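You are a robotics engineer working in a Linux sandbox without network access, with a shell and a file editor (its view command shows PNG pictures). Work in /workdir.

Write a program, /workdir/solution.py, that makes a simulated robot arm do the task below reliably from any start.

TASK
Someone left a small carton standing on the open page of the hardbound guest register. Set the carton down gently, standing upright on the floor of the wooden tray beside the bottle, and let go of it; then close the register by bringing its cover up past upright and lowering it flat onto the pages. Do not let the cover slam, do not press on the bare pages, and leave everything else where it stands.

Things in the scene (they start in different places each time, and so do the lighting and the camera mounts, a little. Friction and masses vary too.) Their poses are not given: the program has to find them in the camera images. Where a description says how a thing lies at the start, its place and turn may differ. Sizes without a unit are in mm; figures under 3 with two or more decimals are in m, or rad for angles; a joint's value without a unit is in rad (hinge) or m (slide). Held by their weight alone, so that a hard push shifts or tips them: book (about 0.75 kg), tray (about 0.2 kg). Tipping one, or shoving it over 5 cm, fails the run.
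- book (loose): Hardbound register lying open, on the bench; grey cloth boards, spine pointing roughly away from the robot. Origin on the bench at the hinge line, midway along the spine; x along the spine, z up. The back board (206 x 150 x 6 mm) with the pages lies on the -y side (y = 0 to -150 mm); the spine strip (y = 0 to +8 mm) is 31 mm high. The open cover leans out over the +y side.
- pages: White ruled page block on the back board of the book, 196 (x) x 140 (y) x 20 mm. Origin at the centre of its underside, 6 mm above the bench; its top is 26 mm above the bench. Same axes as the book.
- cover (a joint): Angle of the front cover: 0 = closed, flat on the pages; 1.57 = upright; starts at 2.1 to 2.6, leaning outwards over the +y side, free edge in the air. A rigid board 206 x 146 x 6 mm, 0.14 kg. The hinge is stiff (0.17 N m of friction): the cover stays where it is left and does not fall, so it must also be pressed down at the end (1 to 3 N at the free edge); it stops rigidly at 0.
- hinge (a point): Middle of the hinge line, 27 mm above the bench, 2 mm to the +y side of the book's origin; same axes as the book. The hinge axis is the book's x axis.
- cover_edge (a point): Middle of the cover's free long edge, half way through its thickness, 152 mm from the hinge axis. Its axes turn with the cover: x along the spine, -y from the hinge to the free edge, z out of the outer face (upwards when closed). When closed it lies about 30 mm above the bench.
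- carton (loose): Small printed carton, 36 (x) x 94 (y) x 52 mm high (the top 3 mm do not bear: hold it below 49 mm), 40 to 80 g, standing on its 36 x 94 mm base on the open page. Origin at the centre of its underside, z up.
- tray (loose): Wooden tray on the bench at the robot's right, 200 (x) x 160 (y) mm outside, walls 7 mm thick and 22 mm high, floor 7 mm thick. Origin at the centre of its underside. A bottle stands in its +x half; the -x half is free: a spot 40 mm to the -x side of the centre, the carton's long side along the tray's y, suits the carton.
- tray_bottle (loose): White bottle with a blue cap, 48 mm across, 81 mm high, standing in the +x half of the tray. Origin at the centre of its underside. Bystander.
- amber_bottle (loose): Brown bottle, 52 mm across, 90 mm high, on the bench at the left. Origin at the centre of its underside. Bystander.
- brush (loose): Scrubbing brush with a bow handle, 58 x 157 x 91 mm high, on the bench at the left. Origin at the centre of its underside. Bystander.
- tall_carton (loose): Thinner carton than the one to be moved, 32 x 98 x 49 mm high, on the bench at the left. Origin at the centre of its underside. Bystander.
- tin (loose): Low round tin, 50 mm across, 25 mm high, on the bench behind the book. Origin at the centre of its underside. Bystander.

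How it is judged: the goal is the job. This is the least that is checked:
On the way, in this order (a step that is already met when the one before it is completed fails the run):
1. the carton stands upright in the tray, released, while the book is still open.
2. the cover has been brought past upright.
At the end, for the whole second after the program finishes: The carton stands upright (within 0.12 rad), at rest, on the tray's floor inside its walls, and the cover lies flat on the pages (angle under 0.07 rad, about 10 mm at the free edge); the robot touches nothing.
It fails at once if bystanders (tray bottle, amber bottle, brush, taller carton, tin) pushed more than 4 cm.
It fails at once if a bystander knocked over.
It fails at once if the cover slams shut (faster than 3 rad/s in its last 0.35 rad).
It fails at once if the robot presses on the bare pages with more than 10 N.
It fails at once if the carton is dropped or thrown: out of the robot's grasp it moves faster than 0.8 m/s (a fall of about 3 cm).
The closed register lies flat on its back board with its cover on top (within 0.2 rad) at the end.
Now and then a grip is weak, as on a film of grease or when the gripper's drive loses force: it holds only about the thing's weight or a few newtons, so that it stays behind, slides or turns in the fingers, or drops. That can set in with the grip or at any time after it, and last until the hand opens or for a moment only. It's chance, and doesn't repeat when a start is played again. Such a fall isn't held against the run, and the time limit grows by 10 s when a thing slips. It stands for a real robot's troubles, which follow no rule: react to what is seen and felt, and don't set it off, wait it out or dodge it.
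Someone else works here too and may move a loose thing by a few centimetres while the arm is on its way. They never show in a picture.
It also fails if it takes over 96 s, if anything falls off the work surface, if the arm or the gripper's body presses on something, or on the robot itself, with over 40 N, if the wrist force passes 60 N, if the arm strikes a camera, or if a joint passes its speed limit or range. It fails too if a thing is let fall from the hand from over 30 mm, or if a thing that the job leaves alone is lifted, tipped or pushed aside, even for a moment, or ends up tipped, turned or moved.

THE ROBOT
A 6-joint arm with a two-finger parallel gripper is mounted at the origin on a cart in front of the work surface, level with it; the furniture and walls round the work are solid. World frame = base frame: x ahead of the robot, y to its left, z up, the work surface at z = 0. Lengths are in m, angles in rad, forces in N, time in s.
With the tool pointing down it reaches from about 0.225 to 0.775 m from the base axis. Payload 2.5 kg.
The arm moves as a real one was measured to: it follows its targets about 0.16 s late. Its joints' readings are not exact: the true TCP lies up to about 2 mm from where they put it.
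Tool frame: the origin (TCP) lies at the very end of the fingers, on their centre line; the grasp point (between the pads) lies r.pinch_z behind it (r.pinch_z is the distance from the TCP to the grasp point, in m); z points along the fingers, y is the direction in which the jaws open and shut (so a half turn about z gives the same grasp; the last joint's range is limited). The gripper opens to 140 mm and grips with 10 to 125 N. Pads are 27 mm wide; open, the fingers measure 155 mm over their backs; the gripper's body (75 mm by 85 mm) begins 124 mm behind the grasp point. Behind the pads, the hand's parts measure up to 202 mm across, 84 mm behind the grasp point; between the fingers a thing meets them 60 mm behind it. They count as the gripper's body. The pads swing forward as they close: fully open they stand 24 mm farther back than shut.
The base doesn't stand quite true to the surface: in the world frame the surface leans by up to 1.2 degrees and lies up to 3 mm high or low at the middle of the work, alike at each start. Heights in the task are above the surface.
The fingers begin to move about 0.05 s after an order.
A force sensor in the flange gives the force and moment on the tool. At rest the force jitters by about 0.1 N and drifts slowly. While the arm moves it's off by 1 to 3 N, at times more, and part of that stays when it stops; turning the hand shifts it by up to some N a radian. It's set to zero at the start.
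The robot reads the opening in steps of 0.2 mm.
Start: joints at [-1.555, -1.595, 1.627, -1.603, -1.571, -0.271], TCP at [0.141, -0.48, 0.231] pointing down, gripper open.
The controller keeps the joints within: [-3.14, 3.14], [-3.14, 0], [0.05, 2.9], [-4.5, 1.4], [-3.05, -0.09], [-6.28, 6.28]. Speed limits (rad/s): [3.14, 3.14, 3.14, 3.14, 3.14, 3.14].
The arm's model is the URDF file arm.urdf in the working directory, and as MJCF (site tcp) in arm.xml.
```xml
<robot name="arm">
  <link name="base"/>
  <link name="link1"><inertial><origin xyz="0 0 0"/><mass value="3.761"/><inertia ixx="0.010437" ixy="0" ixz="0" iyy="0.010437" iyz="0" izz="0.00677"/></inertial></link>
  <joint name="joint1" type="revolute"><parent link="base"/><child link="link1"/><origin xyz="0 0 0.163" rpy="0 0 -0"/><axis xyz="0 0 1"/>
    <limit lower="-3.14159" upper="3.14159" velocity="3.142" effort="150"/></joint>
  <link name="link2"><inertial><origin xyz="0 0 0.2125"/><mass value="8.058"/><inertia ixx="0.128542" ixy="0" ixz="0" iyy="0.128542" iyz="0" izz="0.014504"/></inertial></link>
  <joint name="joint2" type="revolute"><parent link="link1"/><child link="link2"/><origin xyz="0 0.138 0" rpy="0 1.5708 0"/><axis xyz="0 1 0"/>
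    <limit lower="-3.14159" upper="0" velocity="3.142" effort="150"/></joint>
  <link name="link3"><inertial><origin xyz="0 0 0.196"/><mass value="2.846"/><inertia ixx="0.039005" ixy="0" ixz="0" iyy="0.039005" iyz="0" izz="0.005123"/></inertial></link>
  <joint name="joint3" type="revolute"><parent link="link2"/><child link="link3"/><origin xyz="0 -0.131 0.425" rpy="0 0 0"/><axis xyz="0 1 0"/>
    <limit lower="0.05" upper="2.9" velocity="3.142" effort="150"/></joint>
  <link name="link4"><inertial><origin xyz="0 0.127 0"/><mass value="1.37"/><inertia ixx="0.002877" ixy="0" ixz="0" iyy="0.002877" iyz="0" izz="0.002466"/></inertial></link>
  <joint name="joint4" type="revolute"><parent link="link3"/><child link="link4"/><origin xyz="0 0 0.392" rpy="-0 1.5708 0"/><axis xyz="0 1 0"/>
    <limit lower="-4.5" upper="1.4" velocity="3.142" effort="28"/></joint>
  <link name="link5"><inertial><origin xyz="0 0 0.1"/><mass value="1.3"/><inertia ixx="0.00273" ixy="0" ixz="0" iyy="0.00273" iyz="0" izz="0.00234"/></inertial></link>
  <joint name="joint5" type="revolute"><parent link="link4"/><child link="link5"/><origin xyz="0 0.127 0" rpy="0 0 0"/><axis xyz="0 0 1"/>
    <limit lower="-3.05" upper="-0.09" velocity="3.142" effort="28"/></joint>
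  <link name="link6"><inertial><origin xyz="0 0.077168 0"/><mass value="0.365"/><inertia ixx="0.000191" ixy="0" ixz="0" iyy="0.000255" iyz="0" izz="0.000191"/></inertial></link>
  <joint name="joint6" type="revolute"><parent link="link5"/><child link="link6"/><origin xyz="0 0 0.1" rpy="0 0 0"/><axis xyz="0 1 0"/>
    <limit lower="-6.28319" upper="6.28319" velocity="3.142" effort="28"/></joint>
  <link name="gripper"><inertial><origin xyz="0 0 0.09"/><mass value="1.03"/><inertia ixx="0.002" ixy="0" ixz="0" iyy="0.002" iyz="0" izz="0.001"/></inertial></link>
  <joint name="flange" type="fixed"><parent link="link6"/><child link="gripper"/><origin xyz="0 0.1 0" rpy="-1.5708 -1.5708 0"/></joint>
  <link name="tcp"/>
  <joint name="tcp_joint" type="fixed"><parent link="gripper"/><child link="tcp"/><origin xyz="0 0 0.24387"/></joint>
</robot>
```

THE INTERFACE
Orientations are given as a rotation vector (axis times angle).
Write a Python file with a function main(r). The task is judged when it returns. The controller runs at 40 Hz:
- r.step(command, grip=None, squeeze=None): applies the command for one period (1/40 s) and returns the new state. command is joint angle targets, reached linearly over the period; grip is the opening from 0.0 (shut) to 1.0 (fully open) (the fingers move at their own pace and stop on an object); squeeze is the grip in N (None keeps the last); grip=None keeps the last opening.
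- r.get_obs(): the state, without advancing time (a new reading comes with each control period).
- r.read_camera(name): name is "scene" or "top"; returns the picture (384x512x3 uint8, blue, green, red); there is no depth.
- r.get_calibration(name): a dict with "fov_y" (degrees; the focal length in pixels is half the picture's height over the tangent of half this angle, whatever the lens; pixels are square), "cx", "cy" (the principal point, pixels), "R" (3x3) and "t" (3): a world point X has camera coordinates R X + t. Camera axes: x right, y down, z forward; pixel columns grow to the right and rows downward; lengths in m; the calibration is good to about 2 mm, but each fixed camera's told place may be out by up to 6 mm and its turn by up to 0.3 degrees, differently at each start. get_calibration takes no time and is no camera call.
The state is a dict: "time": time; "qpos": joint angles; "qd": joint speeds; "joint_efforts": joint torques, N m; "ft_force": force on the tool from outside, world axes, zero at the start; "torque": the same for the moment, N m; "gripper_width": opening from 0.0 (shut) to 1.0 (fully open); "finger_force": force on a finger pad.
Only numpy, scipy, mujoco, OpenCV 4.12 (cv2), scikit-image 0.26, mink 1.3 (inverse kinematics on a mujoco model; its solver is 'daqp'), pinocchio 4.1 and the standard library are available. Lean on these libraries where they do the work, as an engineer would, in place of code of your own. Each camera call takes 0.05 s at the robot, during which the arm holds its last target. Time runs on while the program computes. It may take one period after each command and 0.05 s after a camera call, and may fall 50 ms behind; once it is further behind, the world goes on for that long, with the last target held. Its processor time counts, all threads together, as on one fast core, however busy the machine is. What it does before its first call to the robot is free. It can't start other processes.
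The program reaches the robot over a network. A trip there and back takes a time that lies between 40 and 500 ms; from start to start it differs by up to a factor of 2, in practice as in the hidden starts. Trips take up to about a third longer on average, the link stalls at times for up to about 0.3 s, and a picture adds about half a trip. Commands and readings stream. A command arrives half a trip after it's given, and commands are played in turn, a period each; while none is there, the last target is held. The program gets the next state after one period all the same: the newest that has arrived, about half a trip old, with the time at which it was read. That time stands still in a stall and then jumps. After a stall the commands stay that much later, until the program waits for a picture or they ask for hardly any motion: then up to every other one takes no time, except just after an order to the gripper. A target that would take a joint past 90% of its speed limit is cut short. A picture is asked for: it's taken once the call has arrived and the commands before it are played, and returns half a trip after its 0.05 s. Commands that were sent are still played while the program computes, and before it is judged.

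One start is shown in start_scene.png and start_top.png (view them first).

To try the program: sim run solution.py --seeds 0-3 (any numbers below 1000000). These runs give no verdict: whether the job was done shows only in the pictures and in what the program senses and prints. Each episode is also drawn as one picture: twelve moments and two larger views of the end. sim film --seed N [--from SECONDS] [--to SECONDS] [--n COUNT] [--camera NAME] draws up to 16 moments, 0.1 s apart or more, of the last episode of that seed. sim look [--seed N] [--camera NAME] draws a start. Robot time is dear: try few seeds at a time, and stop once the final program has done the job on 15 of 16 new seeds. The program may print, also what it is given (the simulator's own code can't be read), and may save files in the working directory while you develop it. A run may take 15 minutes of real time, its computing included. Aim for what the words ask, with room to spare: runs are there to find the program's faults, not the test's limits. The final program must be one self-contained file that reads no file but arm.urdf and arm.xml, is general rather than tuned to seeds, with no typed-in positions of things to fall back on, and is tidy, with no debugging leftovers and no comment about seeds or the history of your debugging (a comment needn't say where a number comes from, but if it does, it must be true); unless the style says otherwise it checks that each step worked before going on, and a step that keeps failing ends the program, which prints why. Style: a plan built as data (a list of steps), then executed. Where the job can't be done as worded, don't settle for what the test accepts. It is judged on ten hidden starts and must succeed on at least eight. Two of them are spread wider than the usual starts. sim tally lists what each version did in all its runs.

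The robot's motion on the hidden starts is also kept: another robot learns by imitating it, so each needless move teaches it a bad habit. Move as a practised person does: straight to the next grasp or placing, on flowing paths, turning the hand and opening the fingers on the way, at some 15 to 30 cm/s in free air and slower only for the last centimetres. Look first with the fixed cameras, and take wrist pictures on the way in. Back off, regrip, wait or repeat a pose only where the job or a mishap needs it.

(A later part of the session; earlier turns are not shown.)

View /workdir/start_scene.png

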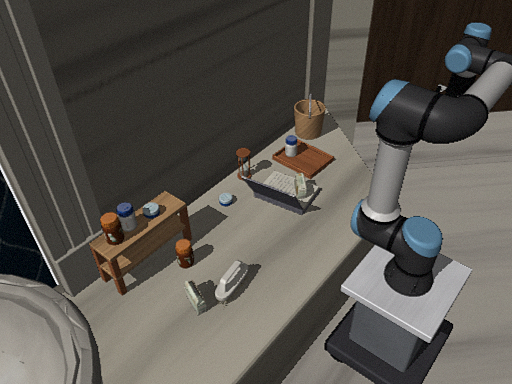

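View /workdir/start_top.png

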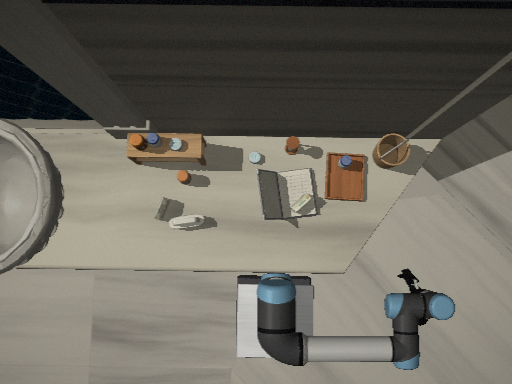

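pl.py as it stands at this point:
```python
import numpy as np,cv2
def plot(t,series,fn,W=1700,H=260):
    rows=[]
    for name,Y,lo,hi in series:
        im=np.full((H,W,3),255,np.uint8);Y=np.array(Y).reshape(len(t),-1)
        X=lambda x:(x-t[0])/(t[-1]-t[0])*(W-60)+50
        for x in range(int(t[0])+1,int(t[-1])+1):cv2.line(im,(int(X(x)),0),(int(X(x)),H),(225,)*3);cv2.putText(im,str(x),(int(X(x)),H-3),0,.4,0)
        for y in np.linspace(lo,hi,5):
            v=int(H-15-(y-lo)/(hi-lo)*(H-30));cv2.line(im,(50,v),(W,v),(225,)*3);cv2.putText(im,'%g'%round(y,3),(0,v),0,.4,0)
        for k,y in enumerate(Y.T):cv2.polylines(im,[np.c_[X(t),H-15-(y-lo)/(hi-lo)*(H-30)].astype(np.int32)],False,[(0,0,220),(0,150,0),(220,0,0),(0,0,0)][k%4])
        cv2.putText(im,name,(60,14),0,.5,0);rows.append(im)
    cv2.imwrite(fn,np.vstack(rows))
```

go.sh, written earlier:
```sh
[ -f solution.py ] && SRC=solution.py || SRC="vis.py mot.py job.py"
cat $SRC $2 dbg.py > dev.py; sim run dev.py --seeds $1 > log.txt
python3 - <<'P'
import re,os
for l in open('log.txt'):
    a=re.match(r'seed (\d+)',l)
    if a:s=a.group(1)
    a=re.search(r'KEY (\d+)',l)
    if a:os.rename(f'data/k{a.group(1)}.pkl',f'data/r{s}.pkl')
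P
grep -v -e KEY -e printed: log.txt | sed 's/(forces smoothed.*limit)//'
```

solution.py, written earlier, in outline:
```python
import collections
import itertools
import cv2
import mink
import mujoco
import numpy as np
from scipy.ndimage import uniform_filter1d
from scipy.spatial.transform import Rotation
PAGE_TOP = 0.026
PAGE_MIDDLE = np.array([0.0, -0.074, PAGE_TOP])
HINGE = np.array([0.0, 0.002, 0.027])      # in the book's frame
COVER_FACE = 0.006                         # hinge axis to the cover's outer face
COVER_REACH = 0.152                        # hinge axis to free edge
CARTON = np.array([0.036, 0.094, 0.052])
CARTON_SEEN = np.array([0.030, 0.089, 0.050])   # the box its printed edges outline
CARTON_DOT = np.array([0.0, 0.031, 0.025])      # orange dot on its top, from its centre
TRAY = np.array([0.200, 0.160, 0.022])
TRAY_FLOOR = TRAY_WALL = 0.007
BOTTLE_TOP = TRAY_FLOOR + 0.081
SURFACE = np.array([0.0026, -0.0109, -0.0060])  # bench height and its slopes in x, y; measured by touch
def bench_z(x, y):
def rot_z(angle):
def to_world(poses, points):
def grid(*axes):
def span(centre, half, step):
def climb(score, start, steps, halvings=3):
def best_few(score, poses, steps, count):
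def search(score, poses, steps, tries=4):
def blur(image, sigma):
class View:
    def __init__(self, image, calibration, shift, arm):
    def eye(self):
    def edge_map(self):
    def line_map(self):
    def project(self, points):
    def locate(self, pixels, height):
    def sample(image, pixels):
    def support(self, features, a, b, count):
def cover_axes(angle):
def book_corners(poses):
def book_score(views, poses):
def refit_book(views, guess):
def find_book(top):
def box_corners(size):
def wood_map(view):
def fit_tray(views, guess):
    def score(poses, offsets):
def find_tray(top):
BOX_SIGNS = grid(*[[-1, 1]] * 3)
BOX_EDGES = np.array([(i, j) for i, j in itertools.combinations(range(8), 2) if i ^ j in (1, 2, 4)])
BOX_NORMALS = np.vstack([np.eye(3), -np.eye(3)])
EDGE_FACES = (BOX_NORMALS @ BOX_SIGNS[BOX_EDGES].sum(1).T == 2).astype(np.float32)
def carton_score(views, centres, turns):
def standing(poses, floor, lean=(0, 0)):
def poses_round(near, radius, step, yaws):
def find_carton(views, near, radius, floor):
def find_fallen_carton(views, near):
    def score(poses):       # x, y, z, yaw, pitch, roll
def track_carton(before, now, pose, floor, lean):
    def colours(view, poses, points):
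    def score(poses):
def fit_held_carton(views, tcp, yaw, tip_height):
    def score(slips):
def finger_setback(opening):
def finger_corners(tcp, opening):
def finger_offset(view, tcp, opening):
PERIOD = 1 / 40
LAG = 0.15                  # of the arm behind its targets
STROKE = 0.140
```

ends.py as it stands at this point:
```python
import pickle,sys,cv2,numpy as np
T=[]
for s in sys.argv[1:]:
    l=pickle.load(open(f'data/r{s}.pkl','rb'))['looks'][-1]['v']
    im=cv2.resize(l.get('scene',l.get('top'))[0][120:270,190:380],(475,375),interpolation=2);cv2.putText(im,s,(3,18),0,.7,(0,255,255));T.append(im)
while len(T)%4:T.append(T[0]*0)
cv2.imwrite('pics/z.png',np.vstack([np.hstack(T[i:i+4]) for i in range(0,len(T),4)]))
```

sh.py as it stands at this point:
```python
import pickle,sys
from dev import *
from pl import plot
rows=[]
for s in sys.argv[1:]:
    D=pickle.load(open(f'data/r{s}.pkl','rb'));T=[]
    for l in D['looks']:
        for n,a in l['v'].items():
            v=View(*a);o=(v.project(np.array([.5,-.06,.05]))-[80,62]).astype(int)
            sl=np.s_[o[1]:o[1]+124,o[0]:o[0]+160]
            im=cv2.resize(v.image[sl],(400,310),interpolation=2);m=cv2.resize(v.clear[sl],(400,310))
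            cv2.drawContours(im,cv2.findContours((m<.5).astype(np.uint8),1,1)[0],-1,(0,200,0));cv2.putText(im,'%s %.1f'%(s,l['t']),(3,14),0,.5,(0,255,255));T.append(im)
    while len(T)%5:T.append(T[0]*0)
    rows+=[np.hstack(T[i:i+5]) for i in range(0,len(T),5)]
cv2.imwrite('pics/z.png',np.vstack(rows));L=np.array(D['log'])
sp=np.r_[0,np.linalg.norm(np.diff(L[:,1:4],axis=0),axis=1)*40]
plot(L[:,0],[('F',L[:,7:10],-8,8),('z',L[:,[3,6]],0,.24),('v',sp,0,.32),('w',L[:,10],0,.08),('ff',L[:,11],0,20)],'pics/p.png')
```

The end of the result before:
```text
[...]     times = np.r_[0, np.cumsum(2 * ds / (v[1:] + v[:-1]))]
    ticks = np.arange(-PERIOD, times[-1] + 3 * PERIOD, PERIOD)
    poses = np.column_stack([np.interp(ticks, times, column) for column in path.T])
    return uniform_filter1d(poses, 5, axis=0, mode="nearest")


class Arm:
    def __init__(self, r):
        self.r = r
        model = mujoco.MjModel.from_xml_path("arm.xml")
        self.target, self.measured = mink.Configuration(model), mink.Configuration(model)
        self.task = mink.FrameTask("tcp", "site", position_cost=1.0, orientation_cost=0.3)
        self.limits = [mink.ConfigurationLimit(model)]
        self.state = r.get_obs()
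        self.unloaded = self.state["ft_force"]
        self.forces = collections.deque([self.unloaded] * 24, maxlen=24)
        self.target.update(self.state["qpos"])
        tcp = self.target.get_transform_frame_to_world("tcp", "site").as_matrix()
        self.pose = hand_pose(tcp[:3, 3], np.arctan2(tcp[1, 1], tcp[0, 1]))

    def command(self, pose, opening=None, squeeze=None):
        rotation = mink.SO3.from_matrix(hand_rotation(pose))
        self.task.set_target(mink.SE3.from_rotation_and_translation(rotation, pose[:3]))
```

```bash
cd /workdir; grep -A26 '^seed 54:' log.txt | cut -c1-100; cat > bs.py <<'E'
import pickle,sys
from solution import *
for s in sys.argv[1:]:
    D=pickle.load(open(f'data/r{s}.pkl','rb'));l=D['looks'][-1];V={n:View(*a) for n,a in l['v'].items()};b=l['book']
    P=np.array([[-.103,.008,.031],[.103,.008,.031],[.103,-.15,.032],[-.103,-.15,.032],[-.103,.008,0],[.103,.008,0],[-.103,-.15,0]])
    def sc(p):
        t=0
        for n,v in V.items():
            q=v.project(to_world(p,P));i,j=([0,1,2,3],[1,2,3,0]) if n=='top' else ([1,2,4,4],[2,3,5,6])
            t=t+v.support(v.edges,q[:,i],q[:,j],24).sum(1)
        return t
    p,f=search(sc,grid(span(b[0],.06,.004),span(b[1],.06,.004),span(b[2],.2,.04)),[.004,.004,.04])
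    print(s,'ang %.2f yaw %.2f'%(b[3],b[2]),'shift',(local(b,p)*1e3).round(),'%.2f'%(p[2]-b[2]),int(f))
E
python3 bs.py 0 1 3 2 $(seq 4 33) $(seq 47 52); python3 - <<'E'
import pickle,numpy as np
from pl import plot
import cv2
I=[]
for s in(54,53):
    D=pickle.load(open(f'data/r{s}.pkl','rb'));L=np.array(D['log']);t=[l['t'] for l in D['looks'] if list(l['v'])==['top'] and l['t']>11][0];print(t);L=L[(L[:,0]>t)&(L[:,0]<t+4)]
    plot(L[:,0],[('F',L[:,7:10]-L[0,7:10],-8,8),('z',L[:,[3,6]],0,.24),('ff',L[:,11],0,5)],'pics/p.png');I.append(cv2.imread('pics/p.png'))
cv2.imwrite('pics/p.png',np.vstack(I))
E
sim film --seed 54 --from 13.6 --to 18.1 --n 16
```

View /workdir/pics/p.png

```text
seed 54: ran (46.48 s, 4.39 s of it while the program computed)
  peaks (forces smoothed over 0.04 s; joint_speed as a share of its limit): {'wrist_N': 16.43, 'join
  printed:
    KEY 67268357
      look 0.6 ('top', 'scene')
         find_book [0.5355 0.0076 0.1594 2.535 ] 82.19
         find_tray [ 0.5269 -0.3236 -0.1392] 91.76
         find_carton [ 0.5735 -0.0962  1.6603] 36.89
         fit_tray [ 0.5169 -0.3289 -0.1342] 117.58
         find_carton [ 0.5602 -0.0981  1.7392] 67.04
      look 3.9 ('scene',)
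         track_carton [ 0.5669 -0.0974  1.7185] 113.87
         finger_offset [ 0.004  -0.0126] 0.89
      look 7.4 ('scene',)
         fit_held_carton [ 0.0039 -0.1   ] 0.64
         fit_tray [ 0.5193 -0.3157 -0.1317] 91.90
         touch True after 0.75 mm 0.79 s w 0.035343
      look 12.5 ('top',)
         fit_tray [ 0.5165 -0.3119 -0.1392] 91.29
         find_carton [ 0.4691 -0.2992  3.008 ] 59.57
         refit_book [0.5249 0.019  0.1594 2.535 ] 71.10
    'swing cover' failed: injected 70
      look 16.5 ('top', 'scene')
         refit_book [ 0.5337 -0.0238  0.1781  2.535 ] 88.85
      look 18.2 ('top',)
         fit_tray [ 0.5163 -0.3107 -0.1317] 40.36
         find_carton [ 0.4717 -0.3269  2.703 ] 12.67
0 ang 2.35 yaw -0.35 shift [  2. -13.] 0.01 171
1 ang 2.36 yaw -0.25 shift [ -1. -10.] 0.01 167
3 ang 2.44 yaw 0.13 shift [ -0. -19.] 0.01 171
2 ang 2.20 yaw 0.09 shift [ -1. -18.] -0.00 164
4 ang 2.49 yaw 0.11 shift [ -2. -22.] 0.01 172
5 ang 2.12 yaw 0.00 shift [-1. -9.] 0.02 172
6 ang 2.43 yaw 0.16 shift [  1. -12.] 0.01 166
7 ang 2.46 yaw 0.13 shift [ -1. -43.] 0.02 154
8 ang 2.12 yaw 0.61 shift [ -2. -17.] 0.01 168
9 ang 2.11 yaw 0.18 shift [ -0. -17.] 0.01 166
10 ang 2.31 yaw -0.49 shift [  1. -13.] 0.01 164
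11 ang 2.53 yaw 0.13 shift [ -1. -26.] 0.01 160
12 ang 2.54 yaw -0.09 shift [ -0. -13.] 0.01 174
13 ang 2.51 yaw 0.28 shift [  1. -44.] 0.01 163
14 ang 2.33 yaw 0.26 shift [ -2. -14.] 0.01 156
15 ang 2.32 yaw 0.05 shift [ -1. -25.] 0.01 158
16 ang 2.11 yaw -0.30 shift [-1. -2.] 0.02 179
17 ang 2.44 yaw 0.05 shift [ -2. -18.] 0.02 173
18 ang 2.30 yaw -0.36 shift [  1. -14.] 0.00 163
19 ang 2.23 yaw -0.55 shift [ 2. -9.] 0.00 154
20 ang 2.48 yaw -0.08 shift [-3. -8.] 0.00 168
21 ang 2.57 yaw -0.69 shift [  1. -24.] -0.01 137
22 ang 2.11 yaw -0.13 shift [ 1. -6.] 0.01 167
23 ang 2.41 yaw -0.41 shift [ -1. -29.] -0.01 143
24 ang 2.46 yaw 0.09 shift [  1. -16.] 0.02 159
25 ang 2.14 yaw 0.13 shift [  1. -17.] 0.01 153
26 ang 2.35 yaw -0.08 shift [ -3. -18.] 0.00 169
27 ang 2.25 yaw -0.45 shift [ 1. -8.] -0.00 178
28 ang 2.34 yaw -0.01 shift [ -2. -18.] 0.01 160
29 ang 2.11 yaw 0.12 shift [2. 3.] 0.00 180
30 ang 2.30 yaw -0.03 shift [ -1. -16.] -0.01 154
31 ang 2.59 yaw -0.21 shift [  3. -14.] 0.01 144
32 ang 2.49 yaw 0.21 shift [ -2. -22.] 0.01 170
33 ang 2.20 yaw 0.18 shift [-0. -9.] 0.01 158
47 ang 2.36 yaw -0.03 shift [ -1. -10.] 0.04 175
48 ang 2.47 yaw -0.02 shift [ -2. -13.] -0.01 174
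49 ang 2.33 yaw -0.01 shift [ -1. -16.] -0.03 172
50 ang 2.26 yaw 0.54 shift [ -3. -33.] -0.08 143
51 ang 2.29 yaw 0.08 shift [ -0. -31.] -0.07 172
52 ang 2.22 yaw -0.02 shift [-0. -8.] 0.05 185
12.4583
14.7083
picture: /workdir/pics/part_2_54.png
```

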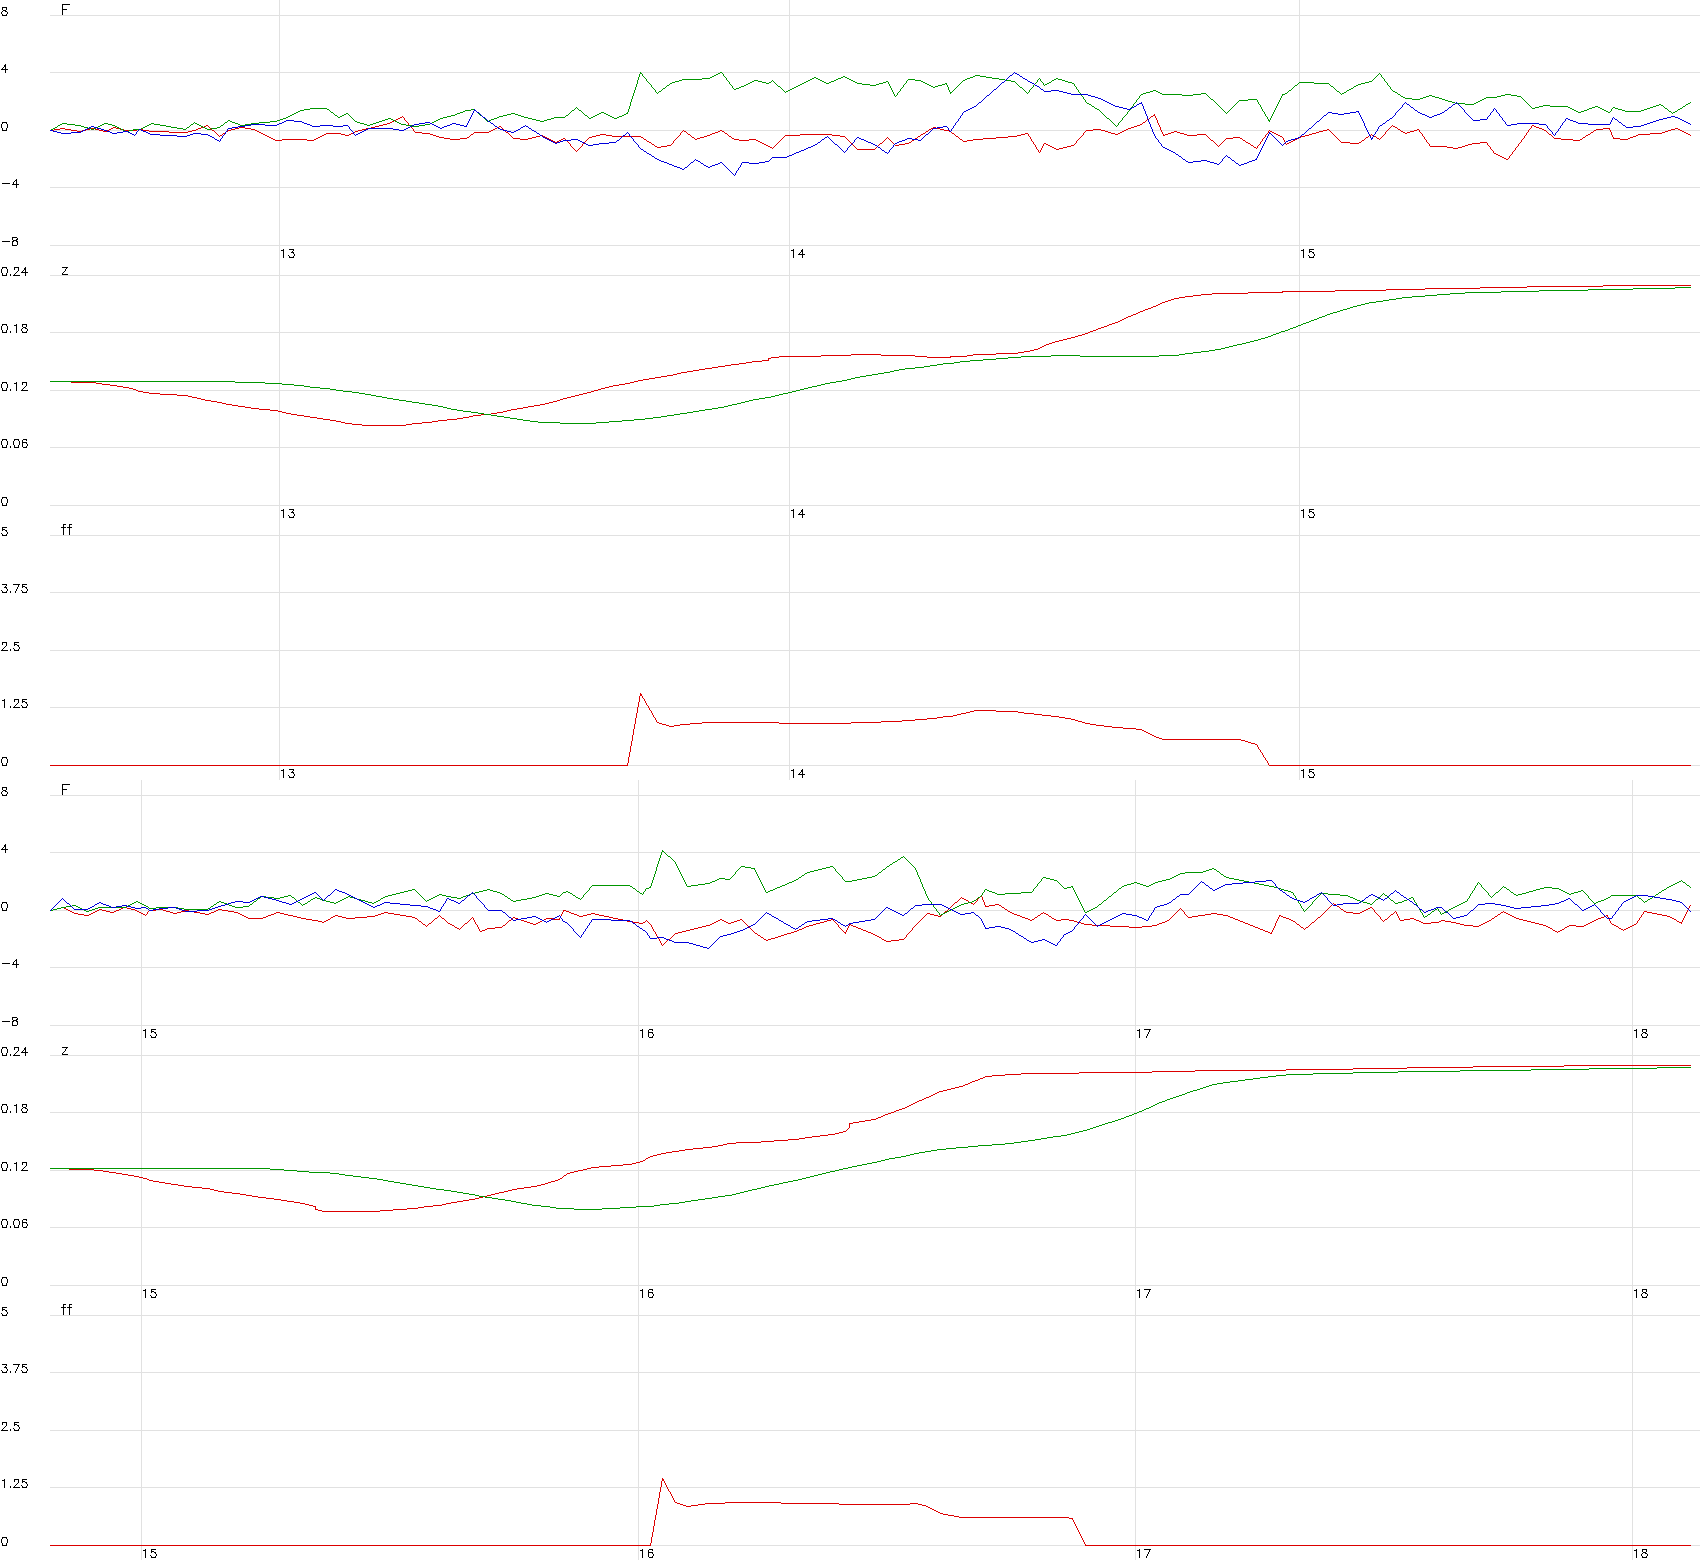

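```bash
cd /workdir; cat > fa.py <<'E'
import pickle,sys
from solution import *
np.set_printoptions(precision=2,suppress=True,linewidth=200,floatmode='fixed',sign=' ')
A=np.arange(2.4,0,-.15);print('ang   ',A);FY=[];FZ=[]
for s in sys.argv[1:]:
    D=pickle.load(open(f'data/r{s}.pkl','rb'));L=np.array(D['log']);b=D['looks'][-1]['book'];L=L[L[:,0]>D['looks'][-2]['t']]
    f0=L[-1,7:10];L=L[L[:,11]>0];y=local(b,L[:,4:6])[:,1]-.009;a=np.arctan2(L[:,6]-.025,-y)-.045;o=np.argsort(a)
    F=(L[:,7:10]-f0)@rot_z(b[2]);I=lambda v:np.interp(A,a[o],v[o],right=np.nan)
    print('%2s 2ff'%s,I(2*L[:,11]));FY.append(I(F[:,1]));FZ.append(I(F[:,2]))
print('Fy    ',np.nanmean(FY,0));print('Fz    ',np.nanmean(FZ,0))
E
python3 fa.py 7 13 11 12 16 20 23 29 31 32
cat > ex5.py <<'E'
def _sw(j):
    f=pace
    globals()['pace']=lambda p,v:f(p,np.minimum(v,.06));j.swing_cover();globals()['pace']=f
PLAN[11]=PLAN[11]._replace(action=_sw)
E
bash go.sh 7,13,54 ex5.py | grep -E '^seed.*(ran|stop)|failed'; python3 fa.py 7 13 54; python3 bs.py 7 13 54
```

```text
ang    [ 2.40  2.25  2.10  1.95  1.80  1.65  1.50  1.35  1.20  1.05  0.90  0.75  0.60  0.45  0.30  0.15]
 7 2ff [ 1.88  1.89  1.92  2.04  2.36  2.42  2.08  1.75  1.46  1.67  1.66  1.64  1.60  1.50  1.31  1.08]
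13 2ff [ 1.81  1.78  1.79  1.87  2.02  2.23  1.93  1.63  1.65  1.59  1.58  1.54  1.48  1.37  1.19  0.97]
11 2ff [ 1.87  1.85  1.91  2.03  1.38  2.09  1.64  1.56  1.51  1.44  1.36  1.28  1.19  1.10  0.94  0.77]
12 2ff [ 2.29  2.33  2.48  2.66  2.43  1.94  1.56  1.54  1.46  1.37  1.28  1.19  1.11  1.01  0.85  0.71]
16 2ff [  nan   nan  3.14  2.44  1.92  1.55  1.51  1.44  1.34  1.24  1.14  1.02  0.96  0.85  0.73  0.62]
20 2ff [ 2.19  2.27  2.41  2.53  2.15  1.75  1.50  1.50  1.40  1.30  1.20  1.10  1.01  0.91  0.79  0.66]
23 2ff [ 1.86  1.90  1.93  2.03  2.17  2.06  1.68  1.54  1.53  1.46  1.39  1.31  1.23  1.13  0.97  0.79]
29 2ff [  nan   nan  2.72  2.18  1.71  1.32  1.40  1.29  1.18  1.09  0.99  0.92  0.84  0.75  0.63  0.54]
31 2ff [ 2.19  2.22  2.32  2.29  2.49  2.00  1.58  1.55  1.48  1.40  1.31  1.22  1.13  1.03  0.88  0.73]
32 2ff [ 2.14  2.14  2.23  2.49  2.61  2.20  1.70  1.54  1.53  1.46  1.38  1.30  1.21  1.14  0.96  0.78]
Fy     [ 3.60  3.29  3.23  3.17  2.92  1.84  1.76  1.85  1.41  1.31  1.01  0.40  0.10 -0.12 -0.54 -0.23]
Fz     [-1.72 -0.78  0.36  1.42  1.79  2.05  2.11  2.33  2.24  2.19  2.17  2.28  2.15  1.79  1.25  1.65]
seed 7: ran (25.57 s, 0.38 s of it while the program computed)
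seed 13: ran (27.44 s, 0.4 s of it while the program computed)
seed 54: ran (24.2 s, 0.42 s of it while the program computed)
ang    [ 2.40  2.25  2.10  1.95  1.80  1.65  1.50  1.35  1.20  1.05  0.90  0.75  0.60  0.45  0.30  0.15]
 7 2ff [ 1.86  1.85  1.86  1.94  2.17  2.21  1.71  1.35  1.40  1.33  1.25  1.16  1.07  0.99  0.93  0.84]
13 2ff [ 1.77  1.74  1.74  1.69  1.99  1.90  1.51  1.40  1.33  1.24  1.14  1.05  0.94  0.88  0.80  0.75]
54 2ff [ 1.81  1.78  1.78  1.84  2.06  1.96  1.54  1.39  1.34  1.26  1.16  1.07  0.97  0.89  0.82  0.76]
Fy     [ 2.28  2.33  2.70  2.45  2.97  2.66  2.47  2.01  1.72  1.31  0.95  1.03  0.52  0.56 -0.16  0.10]
Fz     [-1.36 -1.21 -0.23  0.37  1.59  2.68  2.07  2.12  1.88  2.22  2.43  2.07  2.56  2.47  2.01  2.00]
7 ang 2.46 yaw 0.13 shift [ -1. -28.] 0.01 164
13 ang 2.51 yaw 0.28 shift [ -1. -22.] 0.01 177
54 ang 2.54 yaw 0.16 shift [  2. -22.] 0.01 163
```

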